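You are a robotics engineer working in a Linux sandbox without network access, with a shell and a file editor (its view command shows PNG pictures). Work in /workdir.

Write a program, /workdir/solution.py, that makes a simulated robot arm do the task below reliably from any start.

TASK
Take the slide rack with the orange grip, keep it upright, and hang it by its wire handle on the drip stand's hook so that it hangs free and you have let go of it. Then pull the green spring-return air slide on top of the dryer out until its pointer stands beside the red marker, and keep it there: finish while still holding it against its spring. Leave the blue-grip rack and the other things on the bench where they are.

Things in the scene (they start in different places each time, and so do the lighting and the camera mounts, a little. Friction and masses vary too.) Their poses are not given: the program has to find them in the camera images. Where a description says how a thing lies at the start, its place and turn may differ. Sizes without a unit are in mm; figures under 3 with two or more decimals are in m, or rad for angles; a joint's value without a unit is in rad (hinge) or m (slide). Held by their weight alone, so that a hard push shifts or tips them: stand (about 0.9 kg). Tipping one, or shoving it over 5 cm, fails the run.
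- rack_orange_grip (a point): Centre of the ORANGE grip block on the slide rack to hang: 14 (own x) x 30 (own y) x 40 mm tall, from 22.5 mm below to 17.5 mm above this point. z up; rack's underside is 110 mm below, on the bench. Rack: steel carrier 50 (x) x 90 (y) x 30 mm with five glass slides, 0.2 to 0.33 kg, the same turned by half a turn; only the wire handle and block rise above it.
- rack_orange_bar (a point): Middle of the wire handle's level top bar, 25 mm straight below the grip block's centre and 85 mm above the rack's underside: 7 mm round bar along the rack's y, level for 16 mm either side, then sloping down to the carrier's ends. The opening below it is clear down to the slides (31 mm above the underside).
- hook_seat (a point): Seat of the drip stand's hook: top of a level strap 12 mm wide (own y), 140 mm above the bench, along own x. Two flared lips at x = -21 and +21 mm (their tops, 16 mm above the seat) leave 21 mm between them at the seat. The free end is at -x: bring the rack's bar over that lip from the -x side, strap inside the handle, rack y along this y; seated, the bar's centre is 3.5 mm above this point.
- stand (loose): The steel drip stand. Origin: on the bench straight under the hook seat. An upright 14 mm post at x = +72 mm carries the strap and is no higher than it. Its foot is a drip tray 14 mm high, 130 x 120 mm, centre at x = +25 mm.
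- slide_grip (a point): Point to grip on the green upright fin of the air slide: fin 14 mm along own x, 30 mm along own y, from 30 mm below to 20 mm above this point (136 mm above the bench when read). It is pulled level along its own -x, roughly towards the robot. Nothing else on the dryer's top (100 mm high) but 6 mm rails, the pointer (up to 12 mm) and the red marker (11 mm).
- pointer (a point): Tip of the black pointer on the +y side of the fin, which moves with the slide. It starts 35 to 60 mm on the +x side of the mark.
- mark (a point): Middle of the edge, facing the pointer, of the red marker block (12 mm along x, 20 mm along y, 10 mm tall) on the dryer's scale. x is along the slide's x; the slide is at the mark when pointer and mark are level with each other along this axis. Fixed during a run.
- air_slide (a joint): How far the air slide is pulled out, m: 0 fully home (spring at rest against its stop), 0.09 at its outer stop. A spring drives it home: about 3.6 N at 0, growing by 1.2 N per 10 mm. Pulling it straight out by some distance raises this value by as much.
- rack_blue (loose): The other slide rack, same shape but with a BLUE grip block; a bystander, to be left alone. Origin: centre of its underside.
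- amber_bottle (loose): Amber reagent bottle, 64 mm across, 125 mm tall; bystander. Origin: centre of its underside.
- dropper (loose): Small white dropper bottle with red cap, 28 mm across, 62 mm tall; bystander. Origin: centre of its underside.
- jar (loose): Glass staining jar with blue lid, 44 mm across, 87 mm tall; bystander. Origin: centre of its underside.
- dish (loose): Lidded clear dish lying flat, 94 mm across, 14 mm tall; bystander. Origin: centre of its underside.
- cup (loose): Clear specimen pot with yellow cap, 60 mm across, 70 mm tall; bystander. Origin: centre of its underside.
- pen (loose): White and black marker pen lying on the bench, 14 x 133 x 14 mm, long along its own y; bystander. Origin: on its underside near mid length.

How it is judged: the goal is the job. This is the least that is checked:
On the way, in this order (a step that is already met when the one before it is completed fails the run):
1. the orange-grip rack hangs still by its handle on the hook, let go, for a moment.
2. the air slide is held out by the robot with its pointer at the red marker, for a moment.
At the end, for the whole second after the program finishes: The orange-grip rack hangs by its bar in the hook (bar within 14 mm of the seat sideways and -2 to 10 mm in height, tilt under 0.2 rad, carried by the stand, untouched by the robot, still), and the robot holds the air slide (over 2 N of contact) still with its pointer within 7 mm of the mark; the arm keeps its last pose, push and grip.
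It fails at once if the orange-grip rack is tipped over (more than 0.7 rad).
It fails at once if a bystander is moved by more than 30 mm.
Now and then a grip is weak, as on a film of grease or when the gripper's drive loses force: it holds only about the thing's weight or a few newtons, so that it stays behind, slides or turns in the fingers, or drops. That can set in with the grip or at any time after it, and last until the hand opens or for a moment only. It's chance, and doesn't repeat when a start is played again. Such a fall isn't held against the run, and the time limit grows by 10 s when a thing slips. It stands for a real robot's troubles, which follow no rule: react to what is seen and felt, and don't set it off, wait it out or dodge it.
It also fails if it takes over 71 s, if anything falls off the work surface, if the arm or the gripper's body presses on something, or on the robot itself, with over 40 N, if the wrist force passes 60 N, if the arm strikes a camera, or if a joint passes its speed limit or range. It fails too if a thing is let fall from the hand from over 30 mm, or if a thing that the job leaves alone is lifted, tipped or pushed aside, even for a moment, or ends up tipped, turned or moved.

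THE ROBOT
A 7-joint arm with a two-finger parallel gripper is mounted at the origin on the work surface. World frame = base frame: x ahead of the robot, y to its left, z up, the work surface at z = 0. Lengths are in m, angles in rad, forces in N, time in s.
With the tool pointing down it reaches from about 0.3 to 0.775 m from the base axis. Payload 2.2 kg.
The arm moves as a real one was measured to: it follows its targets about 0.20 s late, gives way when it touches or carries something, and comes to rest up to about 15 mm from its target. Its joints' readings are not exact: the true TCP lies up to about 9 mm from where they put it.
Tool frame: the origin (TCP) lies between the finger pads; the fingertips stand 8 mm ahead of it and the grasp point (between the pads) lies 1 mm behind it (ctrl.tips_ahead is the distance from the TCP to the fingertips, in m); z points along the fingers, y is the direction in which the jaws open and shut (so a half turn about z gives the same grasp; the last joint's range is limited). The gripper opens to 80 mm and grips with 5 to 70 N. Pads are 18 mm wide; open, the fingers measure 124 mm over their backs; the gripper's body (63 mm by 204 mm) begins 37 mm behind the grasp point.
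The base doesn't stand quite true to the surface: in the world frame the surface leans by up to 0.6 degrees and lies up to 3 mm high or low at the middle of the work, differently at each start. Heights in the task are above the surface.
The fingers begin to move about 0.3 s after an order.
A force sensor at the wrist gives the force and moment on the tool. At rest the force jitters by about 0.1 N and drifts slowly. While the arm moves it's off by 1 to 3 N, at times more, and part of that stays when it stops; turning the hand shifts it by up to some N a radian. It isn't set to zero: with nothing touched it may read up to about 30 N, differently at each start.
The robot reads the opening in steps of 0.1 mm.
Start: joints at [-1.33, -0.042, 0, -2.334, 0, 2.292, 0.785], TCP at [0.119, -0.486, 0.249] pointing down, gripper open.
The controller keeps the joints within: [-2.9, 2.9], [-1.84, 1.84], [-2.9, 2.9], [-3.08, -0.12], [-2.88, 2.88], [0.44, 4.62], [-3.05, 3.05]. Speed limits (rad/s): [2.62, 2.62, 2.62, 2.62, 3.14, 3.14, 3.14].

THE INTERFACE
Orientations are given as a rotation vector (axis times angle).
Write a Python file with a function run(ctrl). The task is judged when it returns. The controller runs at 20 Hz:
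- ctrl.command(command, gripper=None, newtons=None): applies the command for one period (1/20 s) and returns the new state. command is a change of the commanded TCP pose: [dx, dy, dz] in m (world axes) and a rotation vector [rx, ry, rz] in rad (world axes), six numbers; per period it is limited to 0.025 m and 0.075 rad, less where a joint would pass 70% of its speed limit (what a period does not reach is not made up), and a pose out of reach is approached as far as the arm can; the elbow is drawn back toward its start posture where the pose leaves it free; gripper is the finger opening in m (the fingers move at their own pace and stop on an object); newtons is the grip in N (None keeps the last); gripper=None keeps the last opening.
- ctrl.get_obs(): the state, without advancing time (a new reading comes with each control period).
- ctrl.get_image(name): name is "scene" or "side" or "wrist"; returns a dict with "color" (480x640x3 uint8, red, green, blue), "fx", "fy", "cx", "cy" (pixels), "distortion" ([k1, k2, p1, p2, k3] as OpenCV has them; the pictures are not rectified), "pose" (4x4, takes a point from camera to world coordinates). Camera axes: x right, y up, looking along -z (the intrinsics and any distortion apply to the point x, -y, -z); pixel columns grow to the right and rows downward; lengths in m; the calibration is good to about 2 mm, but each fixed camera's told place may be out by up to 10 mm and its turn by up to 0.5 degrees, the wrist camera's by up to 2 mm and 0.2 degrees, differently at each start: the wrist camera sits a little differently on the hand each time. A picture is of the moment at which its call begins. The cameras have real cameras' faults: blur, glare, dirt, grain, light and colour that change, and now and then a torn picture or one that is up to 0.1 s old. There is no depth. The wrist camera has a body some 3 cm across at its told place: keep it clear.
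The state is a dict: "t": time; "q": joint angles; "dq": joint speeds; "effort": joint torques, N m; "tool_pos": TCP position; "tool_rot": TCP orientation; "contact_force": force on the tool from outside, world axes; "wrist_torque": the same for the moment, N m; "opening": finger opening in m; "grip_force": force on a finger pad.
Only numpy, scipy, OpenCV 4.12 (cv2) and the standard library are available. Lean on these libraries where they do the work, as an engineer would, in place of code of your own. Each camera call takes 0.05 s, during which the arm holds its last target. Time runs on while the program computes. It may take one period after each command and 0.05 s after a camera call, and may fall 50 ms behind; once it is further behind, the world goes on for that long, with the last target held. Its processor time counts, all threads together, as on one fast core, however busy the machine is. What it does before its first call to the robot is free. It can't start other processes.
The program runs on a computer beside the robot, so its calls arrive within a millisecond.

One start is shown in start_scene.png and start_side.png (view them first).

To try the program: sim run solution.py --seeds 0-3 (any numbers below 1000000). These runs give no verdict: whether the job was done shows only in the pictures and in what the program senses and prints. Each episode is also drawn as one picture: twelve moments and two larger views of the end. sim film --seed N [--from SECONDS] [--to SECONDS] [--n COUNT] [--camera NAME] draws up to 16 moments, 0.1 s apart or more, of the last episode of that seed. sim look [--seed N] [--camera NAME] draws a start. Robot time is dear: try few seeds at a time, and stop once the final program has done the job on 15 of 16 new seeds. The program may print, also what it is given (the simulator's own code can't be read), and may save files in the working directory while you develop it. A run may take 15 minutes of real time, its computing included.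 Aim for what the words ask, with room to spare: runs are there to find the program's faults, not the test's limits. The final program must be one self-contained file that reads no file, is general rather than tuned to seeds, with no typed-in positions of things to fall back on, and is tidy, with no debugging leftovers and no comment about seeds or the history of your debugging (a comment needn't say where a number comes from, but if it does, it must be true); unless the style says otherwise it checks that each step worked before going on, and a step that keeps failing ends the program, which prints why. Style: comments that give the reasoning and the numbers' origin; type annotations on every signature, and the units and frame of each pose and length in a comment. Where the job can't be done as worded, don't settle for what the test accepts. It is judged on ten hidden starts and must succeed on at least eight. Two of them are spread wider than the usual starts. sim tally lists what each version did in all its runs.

```bash
cd /workdir; ls -la; sim --help; nproc; python3 -V
```

View /workdir/start_scene.png

View /workdir/start_side.png

```text
total 860
drwxr-xr-x  3 agent agent   4096 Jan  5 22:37 .
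drwxr-xr-x 23 root  root    4096 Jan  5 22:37 ..
drwxr-xr-x  2 agent agent   4096 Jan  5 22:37 pics
-rw-r--r--  1 agent agent 401709 Jan  1  1970 start_scene.png
-rw-r--r--  1 agent agent 458984 Jan  1  1970 start_side.png
usage: sim [-h] {run,look,film,tally} ...

positional arguments:
  {run,look,film,tally}

options:
  -h, --help            show this help message and exit
4
Python 3.13.15
```

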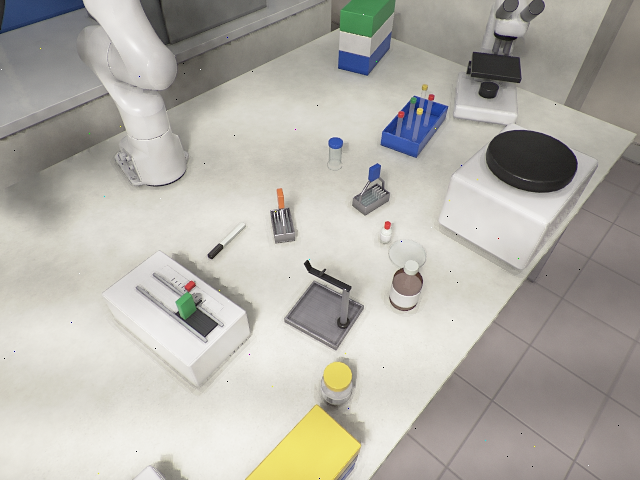

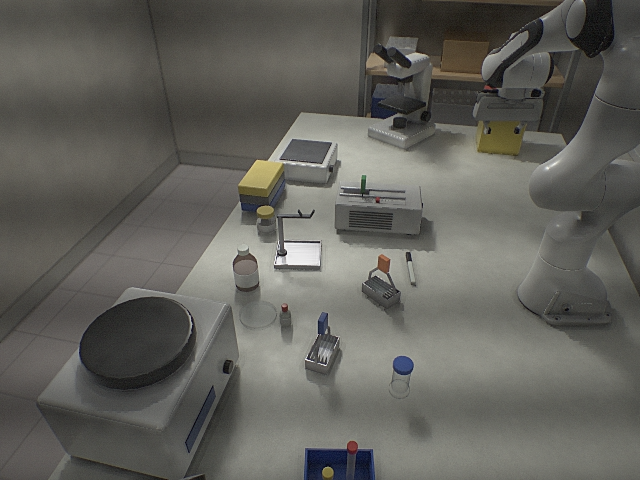

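```bash
cd /workdir; for c in run look film tally; do sim $c --help; done; ls pics; for s in 1 2 3 4 5 6; do sim look --seed $s; done; ls pics
```

```text
usage: sim run [-h] [--seeds SEEDS] [--film] program

positional arguments:
  program

options:
  -h, --help     show this help message and exit
  --seeds SEEDS
  --film
usage: sim look [-h] [--seed SEED] [--camera CAMERA]

options:
  -h, --help       show this help message and exit
  --seed SEED
  --camera CAMERA
usage: sim film [-h] [--seed SEED] [--from START] [--to STOP] [--n N]
                [--camera CAMERA]

options:
  -h, --help       show this help message and exit
  --seed SEED
  --from START
  --to STOP
  --n N
  --camera CAMERA
usage: sim tally [-h] [program]

positional arguments:
  program

options:
  -h, --help  show this help message and exit
picture: /workdir/pics/look_1.png
picture: /workdir/pics/look_2.png
picture: /workdir/pics/look_3.png
picture: /workdir/pics/look_4.png
picture: /workdir/pics/look_5.png
picture: /workdir/pics/look_6.png
look_1.png
look_2.png
look_3.png
look_4.png
look_5.png
look_6.png
```

```bash
cd /workdir; python3 -c "
import cv2,numpy as np
I=[cv2.imread(f'pics/look_{i}.png') for i in range(1,7)]
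print(I[0].shape)
cv2.imwrite('m.png',np.vstack([np.hstack(I[:3]),np.hstack(I[3:])]))"
```

View /workdir/m.png

```text
(480, 640, 3)
```

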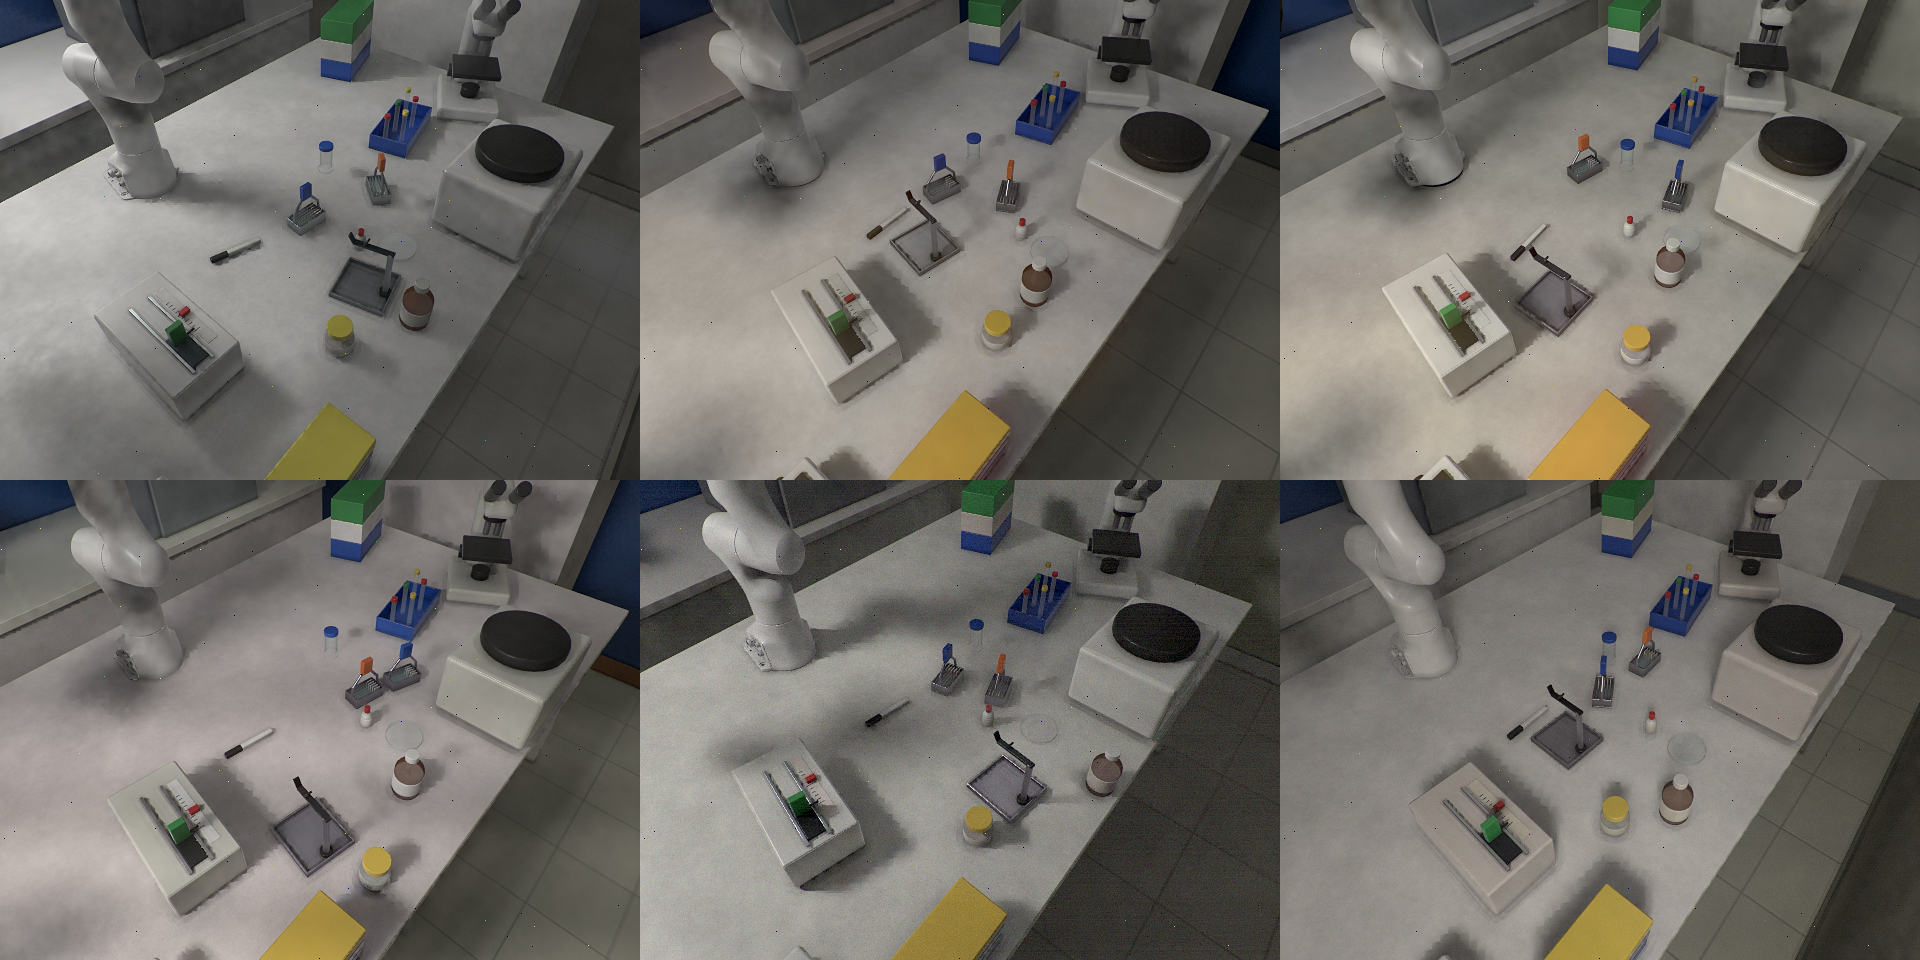

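```bash
cd /workdir; mkdir -p data; cat > probe.py <<'E'
import numpy as np, pickle, time, os
from scipy.spatial.transform import Rotation as R
def run(ctrl):
    np.set_printoptions(precision=4,suppress=True)
    o=ctrl.get_obs(); print(o, ctrl.tips_ahead, [a for a in dir(ctrl) if a[0]!='_'])
    ims=[];log=[]
    def snap(n):
        im=ctrl.get_image(n); im['obs']=ctrl.get_obs(); im['name']=n; ims.append(im); return im
    for n in ('scene','side','wrist'):
        im=snap(n); print(n,{k:v for k,v in im.items() if k not in('color','obs')})
    T=np.eye(4);T[:3,:3]=R.from_rotvec(o['tool_rot']).as_matrix();T[:3,3]=o['tool_pos']
    print(np.linalg.inv(T)@im['pose'])
    p=np.array(o['tool_pos']);r=R.from_rotvec(o['tool_rot'])
    def go(q,yaw,T):
        nonlocal p,r
        r2=R.from_euler('z',yaw)*R.from_euler('x',np.pi); d=np.array(q)-p; w=(r2*r.inv()).as_rotvec()
        n=int(T*20); u=np.linspace(0,1,n+1); s=u**3*(10-15*u+6*u*u)
        for k in np.diff(s):
            p=p+d*k; o=ctrl.command(np.r_[d*k,w*k]); log.append((p,o))
        r=r2
        for i in range(20):
            o=ctrl.command(np.zeros(6)); log.append((p,o))
            if i in(5,10,19): print(i,o['t'],np.array(o['tool_pos'])-p,(R.from_rotvec(o['tool_rot'])*r.inv()).as_rotvec(),o['contact_force'])
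        snap('wrist')
    go([.35,-.3,.33],0,2.5)
    go([.42,-.25,.25],0,1.5)
    go([.45,0,.35],0,1.5)
    go([.45,0,.25],0,1.5)
    go([.55,0,.25],0,1.5)
    go([.4,.2,.3],0,1.5)
    snap('scene');snap('side')
    pickle.dump((ims,log),open('data/probe.pk','wb'))
E
sim run probe.py --seeds 1; python3 -c "
import cv2,numpy as np,pickle
ims,log=pickle.load(open('data/probe.pk','rb'))
I=[i['color'][...,::-1] for i in ims[2:]]
cv2.imwrite('m.png',np.vstack([np.hstack(I[:3]),np.hstack(I[3:6]),np.hstack(I[6:9])]))"
```

View /workdir/m.png

```text
seed 1: ran (17.85 s)
  peaks (forces smoothed over 0.04 s; joint_speed as a share of its limit): {'wrist_N': 1.33, 'joint_speed': 0.19}
  printed:
    {'t': 0.0, 'q': array([-1.3301, -0.0423,  0.0003, -2.3339,  0.    ,  2.2923,  0.7854]), 'dq': array([-0.0026, -0.0002,  0.0034,  0.0022,  0.0018,  0.0021,  0.0011]), 'effort': array([  0.1947, -26.578 ,   0.1758,  20.6564,   0.4775,   2.2374,
             0.0092]), 'tool_pos': array([ 0.1194, -0.4857,  0.2496]), 'tool_rot': array([ 2.472 , -1.9381,  0.0009]), 'contact_force': array([ 1.4468, -9.3926, -4.2386]), 'wrist_torque': array([ 0.0212, -0.0172,  0.0316]), 'grip_force': 0.0, 'opening': 0.08046} 0.008 ['MotionError', 'command', 'get_image', 'get_obs', 'tips_ahead']
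    scene {'fx': 460.74666666666667, 'fy': 460.88666666666666, 'cx': 322.03999999999996, 'cy': 240.0533333333333, 'distortion': array([0., 0., 0., 0., 0.]), 'pose': array([[ 0.7794, -0.4521,  0.4337,  1.0292],
           [ 0.6265,  0.5607, -0.5415, -0.4988],
           [ 0.0016,  0.6937,  0.7202,  0.8343],
           [ 0.    ,  0.    ,  0.    ,  1.    ]]), 'name': 'scene'}
    side {'fx': 463.1133333333333, 'fy': 462.9133333333333, 'cx': 319.70666666666665, 'cy': 245.05999999999997, 'distortion': array([-0.0074, -0.0532, -0.0006,  0.    ,  0.0362]), 'pose': array([[-0.9809,  0.1091, -0.161 ,  0.4006],
           [-0.1943, -0.5831,  0.7888,  0.9776],
           [-0.0078,  0.8051,  0.5931,  0.8034],
           [ 0.    ,  0.    ,  0.    ,  1.    ]]), 'name': 'side'}
    wrist {'fx': 392.52, 'fy': 392.01, 'cx': 320.34, 'cy': 238.27, 'distortion': array([-0.0522,  0.0589,  0.0006,  0.0011, -0.0197]), 'pose': array([[-0.9714,  0.2208,  0.0873,  0.1438],
           [-0.2375, -0.9024, -0.3596, -0.5636],
           [-0.0006, -0.37  ,  0.929 ,  0.3347],
           [ 0.    ,  0.    ,  0.    ,  1.    ]]), 'name': 'wrist'}
    [[-0.0012  0.9288  0.3707  0.0816]
     [ 1.      0.0009  0.001  -0.0051]
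     [ 0.0006  0.3707 -0.9288 -0.085 ]
     [ 0.      0.      0.      1.    ]]
    5 2.95 [-0.0002 -0.001  -0.0059] [-0.0229  0.009  -0.0108] [ 1.4813 -7.8079 -4.5004]
    10 3.2 [-0.0002 -0.001  -0.0057] [-0.0205  0.0066 -0.0106] [ 1.9776 -7.6798 -4.433 ]
    19 3.65 [ 0.0002 -0.0004 -0.0054] [-0.0169  0.0029 -0.0092] [ 1.8372 -7.6883 -4.6049]
    5 5.5 [-0.0032  0.0024  0.    ] [0.0098 0.0093 0.0138] [ 1.8404 -7.9841 -4.059 ]
    10 5.75 [-0.0032  0.0023  0.0001] [0.0104 0.0087 0.0133] [ 1.8279 -7.7245 -4.0819]
    19 6.2 [-0.0031  0.0024  0.0002] [0.0115 0.0078 0.0128] [ 1.53   -7.7004 -3.8846]
    5 8.05 [ 0.0007 -0.0029 -0.0056] [-0.019  -0.0052  0.0185] [ 1.7366 -7.6432 -4.3888]
    10 8.3 [ 0.0005 -0.0028 -0.0047] [-0.0114 -0.0067  0.0158] [ 1.6034 -7.6817 -3.7862]
    19 8.75 [ 0.0003 -0.0008 -0.0035] [ 0.0003 -0.0089  0.0131] [ 1.9959 -7.8937 -4.1275]
    5 10.6 [-0.001   0.0011  0.0012] [0.0172 0.0155 0.0074] [ 2.2211 -7.8845 -4.1409]
    10 10.85 [-0.0009  0.0011  0.0013] [0.0171 0.0153 0.0074] [ 1.9759 -7.7339 -4.0832]
    19 11.3 [-0.0009  0.0011  0.0015] [0.0171 0.0151 0.0074] [ 2.0588 -7.805  -4.2613]
    5 13.15 [-0.0037  0.0014 -0.0024] [ 0.02   -0.011   0.0087] [ 1.7989 -7.9522 -4.0812]
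    10 13.4 [-0.0036  0.0014 -0.0022] [ 0.0197 -0.0109  0.0088] [ 1.8656 -7.9858 -3.9921]
    19 13.85 [-0.0036  0.0013 -0.0022] [ 0.0192 -0.0108  0.0087] [ 1.9049 -7.8419 -4.2758]
    5 15.7 [ 0.0074 -0.0004 -0.0036] [-0.0168 -0.0053  0.0206] [ 1.6574 -8.3176 -4.7663]
    10 15.95 [ 0.0073 -0.0008 -0.0036] [-0.0129 -0.0036  0.0182] [ 1.6907 -7.9441 -4.3428]
    19 16.4 [ 0.0066  0.0002 -0.0033] [-0.0066 -0.0011  0.0161] [ 1.7864 -8.0074 -4.2669]
seed 1 drawn, picture: /workdir/pics/film_1_1.png
1 run
```

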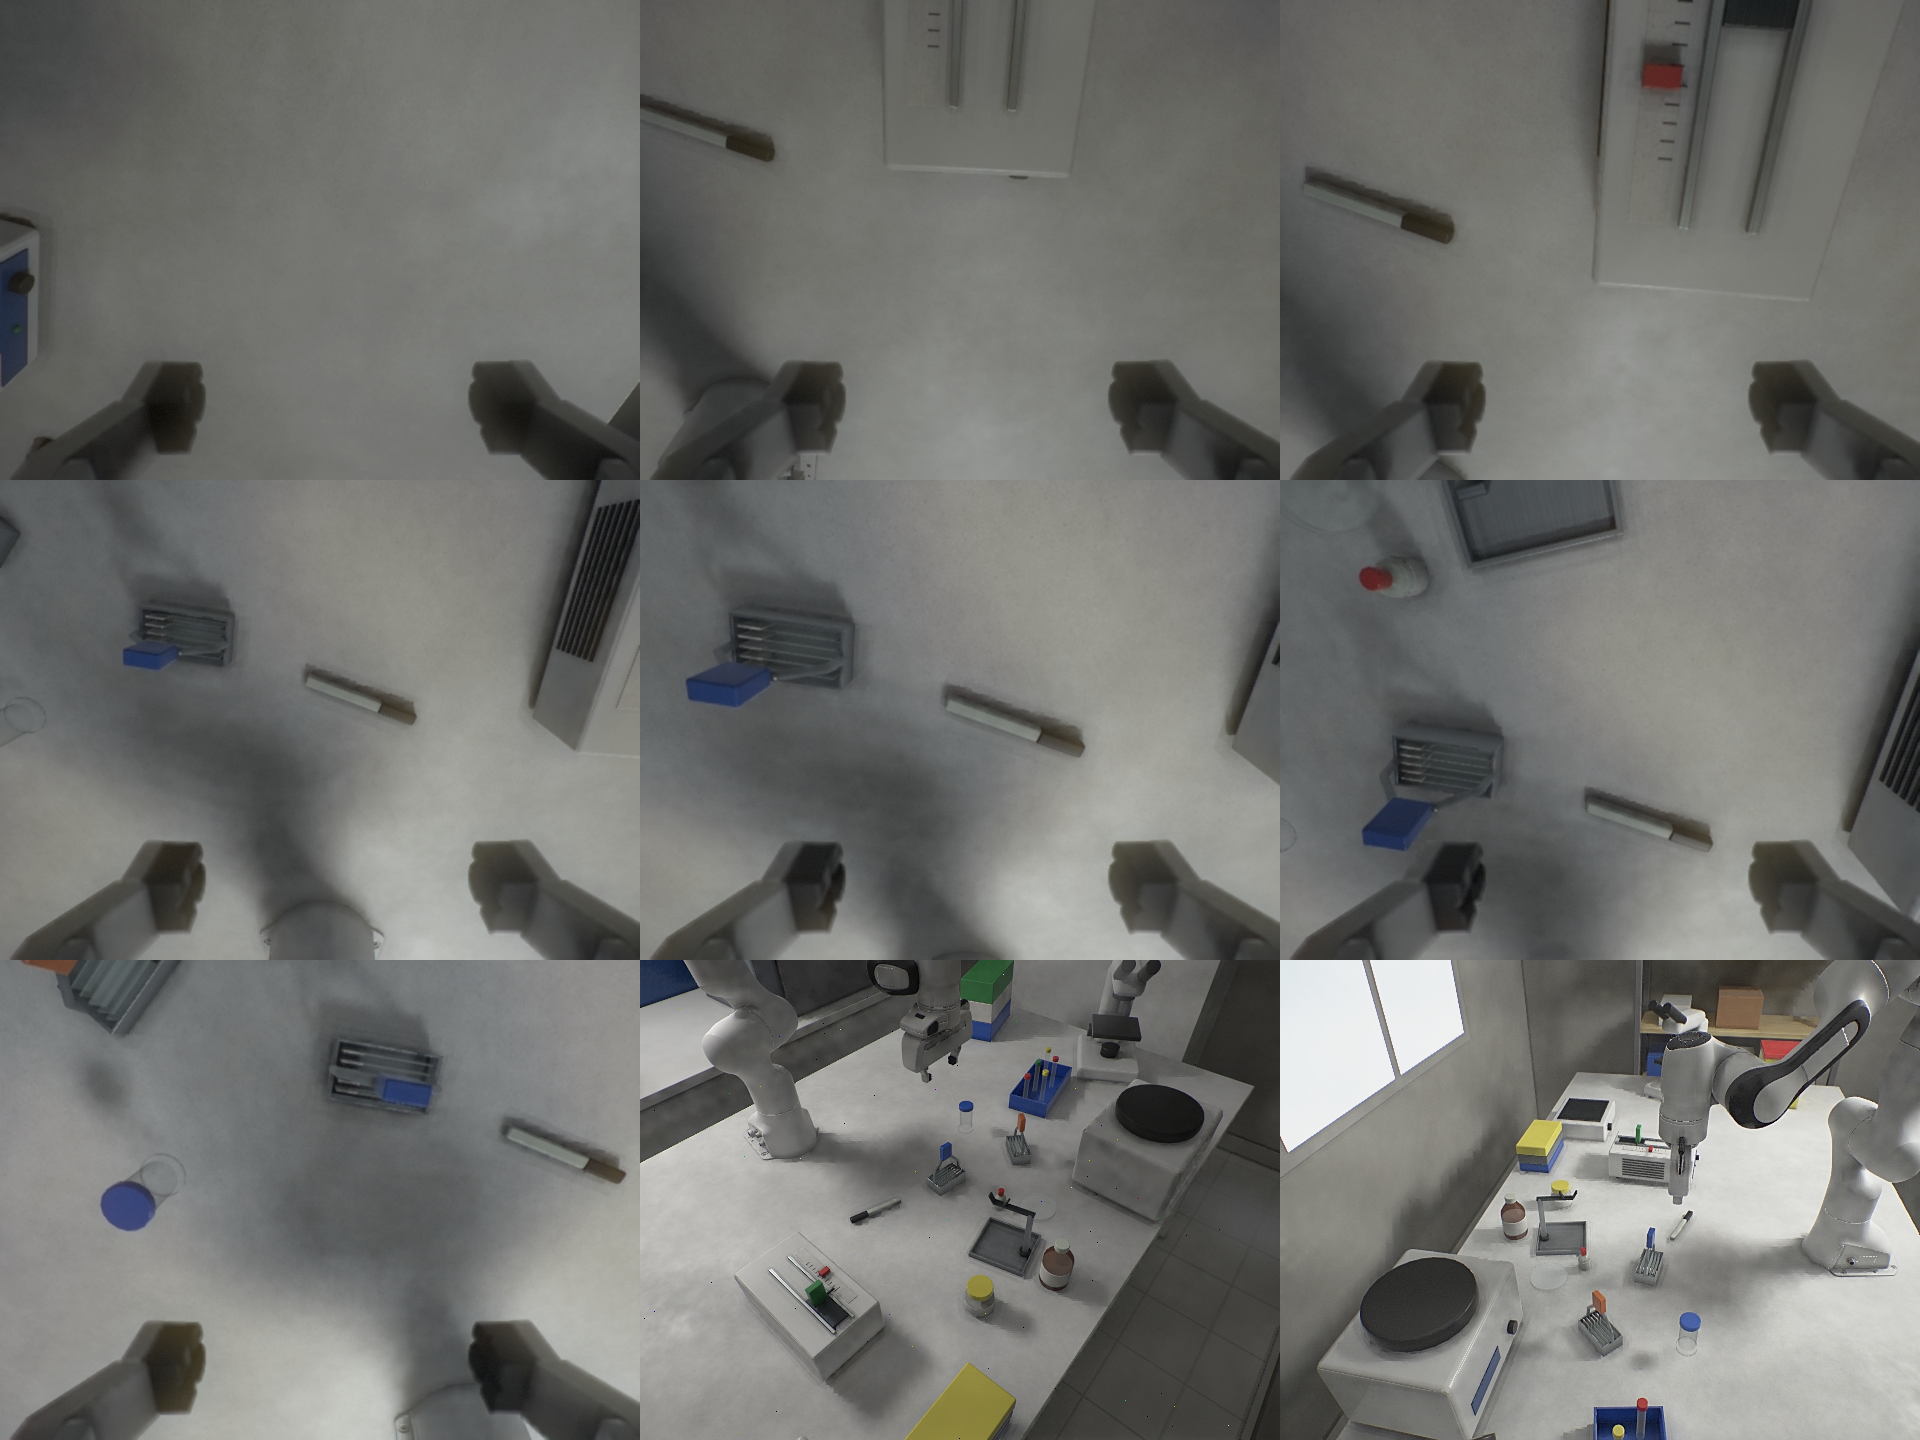

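```bash
cd /workdir; cat > t.py <<'E'
import cv2,numpy as np,pickle
np.set_printoptions(precision=4,suppress=True)
ims,log=pickle.load(open('data/probe.pk','rb'))
def hit(im,u,v,z):
    d=im['pose'][:3,:3]@np.array([(u-im['cx'])/im['fx'],-(v-im['cy'])/im['fy'],-1]);o=im['pose'][:3,3]
    return o+d*(z-o[2])/d[2]
a,b=ims[-2:]
for n,p,q,z in [('or',(381,162),(319,342),.11),('post',(391,251),(260,238),.14),('tip',(351,234),(296,232),.156),('fin',(177,330),(359,173),.135),('red',(185,312),(370,190),.108)]:
    print(n,hit(a,*p,z),hit(b,*q,z))
for im in ims[2:-2]:
    from scipy.spatial.transform import Rotation as R
    o=im['obs'];T=np.eye(4);T[:3,:3]=R.from_rotvec(o['tool_rot']).as_matrix();T[:3,3]=o['tool_pos']
    print((np.linalg.inv(T)@im['pose'])[:3].ravel())
E
python3 t.py
```

```text
or [0.5357 0.3626 0.11  ] [0.5276 0.371  0.11  ]
post [0.7404 0.0875 0.14  ] [0.7313 0.0937 0.14  ]
tip [0.6565 0.0624 0.156 ] [0.6439 0.0744 0.156 ]
fin [ 0.5466 -0.307   0.135 ] [ 0.5357 -0.3007  0.135 ]
red [ 0.508  -0.2643  0.108 ] [ 0.4947 -0.2495  0.108 ]
[-0.0012  0.9288  0.3707  0.0816  1.      0.0009  0.001  -0.0051  0.0006
  0.3707 -0.9288 -0.085 ]
[-0.0013  0.9286  0.371   0.0816  1.      0.0011  0.0007 -0.0051  0.0002
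  0.371  -0.9286 -0.0849]
[-0.0012  0.9287  0.3708  0.0816  1.      0.0009  0.0009 -0.0051  0.0005
  0.3708 -0.9287 -0.085 ]
[-0.0009  0.9287  0.3709  0.0816  1.      0.0011 -0.0002 -0.0051 -0.0006
  0.3709 -0.9287 -0.0849]
[-0.0012  0.9287  0.3707  0.0816  1.      0.0009  0.001  -0.0051  0.0006
  0.3707 -0.9287 -0.085 ]
[-0.0012  0.9288  0.3707  0.0816  1.      0.0009  0.0011 -0.0051  0.0007
  0.3707 -0.9288 -0.085 ]
[-0.001   0.9288  0.3705  0.0816  1.      0.0009  0.0003 -0.0051 -0.
  0.3705 -0.9288 -0.085 ]
```

```bash
cd /workdir; python3 - <<'E'
s=open('probe.py').read()
i=s.index("    go([.35,-.3"); j=s.index("    snap('scene');snap('side')")
s=s[:i]+'''    go([.52,-.27,.25],1.5,3.5)
    go([.52,-.30,.19],1.5,1)
    go([.68,.07,.25],1.87,2)
    go([.68,.13,.19],1.87,1)
    go([.72,.085,.26],.3,2)
    go([.66,.065,.2],.3,1)
    go([.55,.37,.24],.7,2)
    go([.53,.366,.16],.7,1)
    go([.60,.42,.16],.7,1)
'''+s[j:].replace('probe.pk','probe2.pk')
s=s.replace("in(5,10,19)","in(19,)")
open('probe2.py','w').write(s)
E
sim run probe2.py --seeds 1 | tail -12; python3 -c "
import cv2,numpy as np,pickle
ims,log=pickle.load(open('data/probe2.pk','rb'))
I=[i['color'][...,::-1] for i in ims[3:]]
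cv2.imwrite('m.png',np.vstack([np.hstack(I[:3]),np.hstack(I[3:6]),np.hstack(I[6:9])]))"
```

View /workdir/m.png

```text
     [ 0.      0.      0.      1.    ]]
    19 4.65 [-0.0023  0.0036 -0.002 ] [-0.0017 -0.013  -0.0184] [ 0.3693 -7.4836 -4.2049]
    19 6.7 [-0.005   0.0043 -0.0005] [ 0.003   0.0108 -0.0149] [ 0.2132 -7.3546 -4.1189]
    19 9.75 [-0.0033 -0.0012 -0.0021] [-0.0001 -0.0107  0.0025] [ 0.0703 -7.3339 -3.6771]
    19 11.8 [-0.0058 -0.0036 -0.0009] [-0.014   0.0095  0.0097] [ 0.1679 -7.706  -4.3827]
    19 14.85 [-0.0038  0.0001 -0.0022] [ 0.0043 -0.0065  0.0111] [ 1.5966 -7.4044 -3.9305]
    19 16.9 [ 0.0044  0.0019 -0.0047] [ 0.01   0.017 -0.001] [ 1.7459 -7.5831 -4.1478]
    19 19.95 [-0.0029 -0.0031 -0.0019] [ 0.0121 -0.002   0.0025] [ 1.3487 -7.5415 -4.327 ]
    19 22.0 [ 0.0013 -0.0024 -0.0013] [-0.011   0.0119  0.013 ] [ 1.3551 -7.3881 -4.1751]
    19 24.05 [-0.0014 -0.0056 -0.0006] [-0.003  -0.0104  0.0156] [ 1.3905 -7.2148 -4.3513]
seed 1 drawn, picture: /workdir/pics/film_2_1.png
1 run
```

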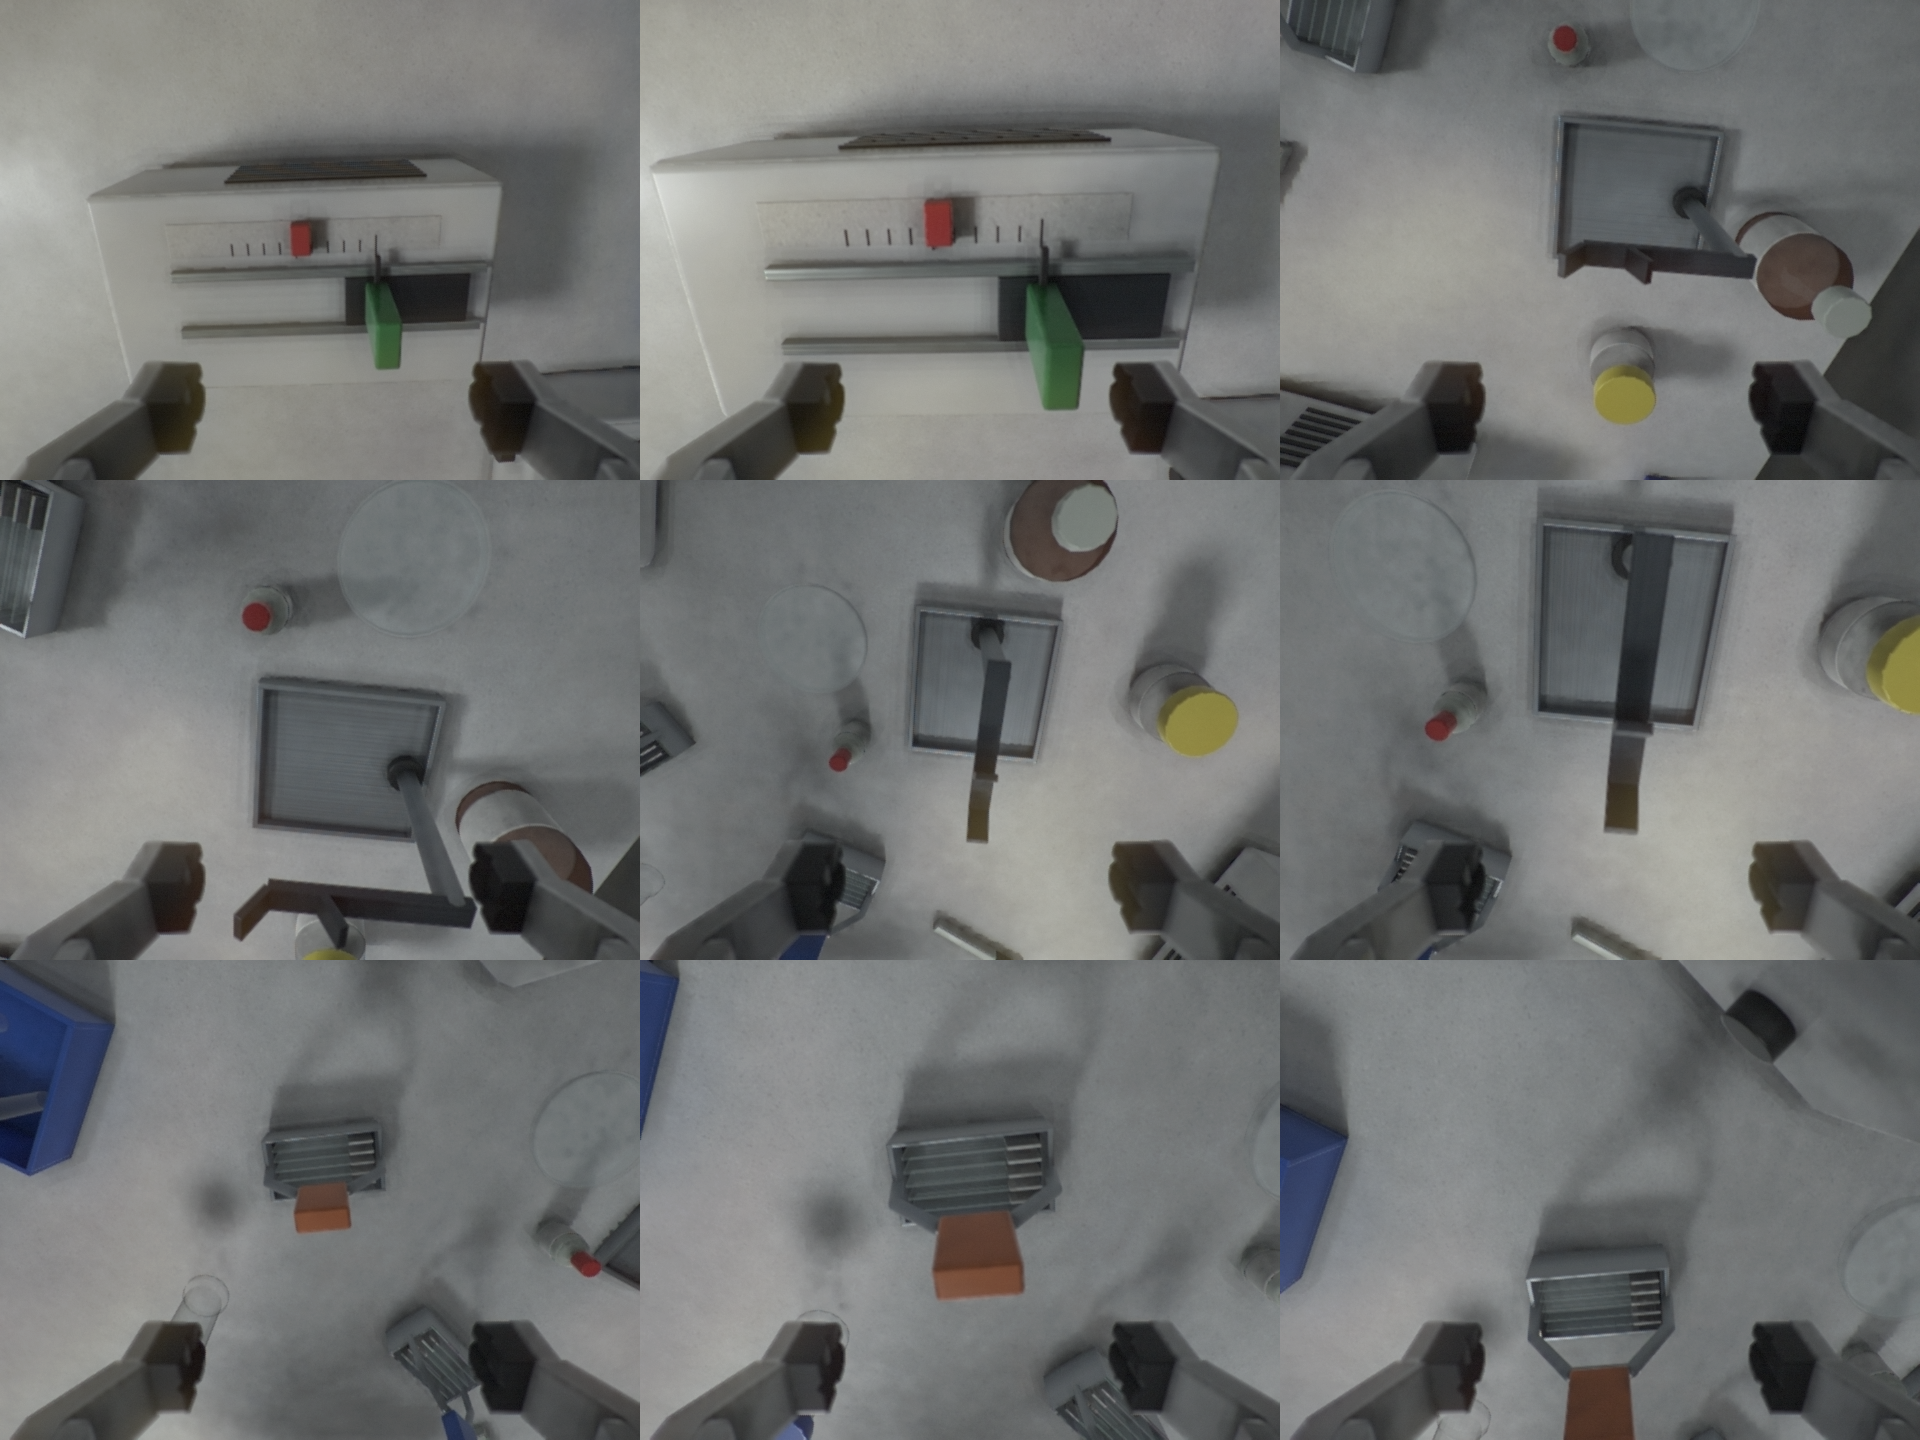

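```bash
cd /workdir; cat > grab.py <<'E'
import pickle
def run(ctrl):
    ims=[ctrl.get_image(n) for n in ('scene','side')*3]
    k='%06d'%(int(abs(ims[0]['pose'][0,3])*1e7)%1000000)
    pickle.dump(ims,open(f'data/fix_{k}.pk','wb')); print('KEY',k)
E
sim run grab.py --seeds 0-19 > grab.log; python3 - <<'E'
import re,os,pickle,cv2,numpy as np
t=open('grab.log').read()
for s,k in re.findall(r'seed (\d+): ran.*?KEY (\d+)',t,re.S): os.rename(f'data/fix_{k}.pk',f'data/fix{s}.pk')
I=[pickle.load(open(f'data/fix{s}.pk','rb'))[1]['color'][130:430,160:520,::-1] for s in range(20)]
cv2.imwrite('m.png',np.vstack([np.hstack(I[i:i+5]) for i in range(0,20,5)]))
E
```

View /workdir/m.png

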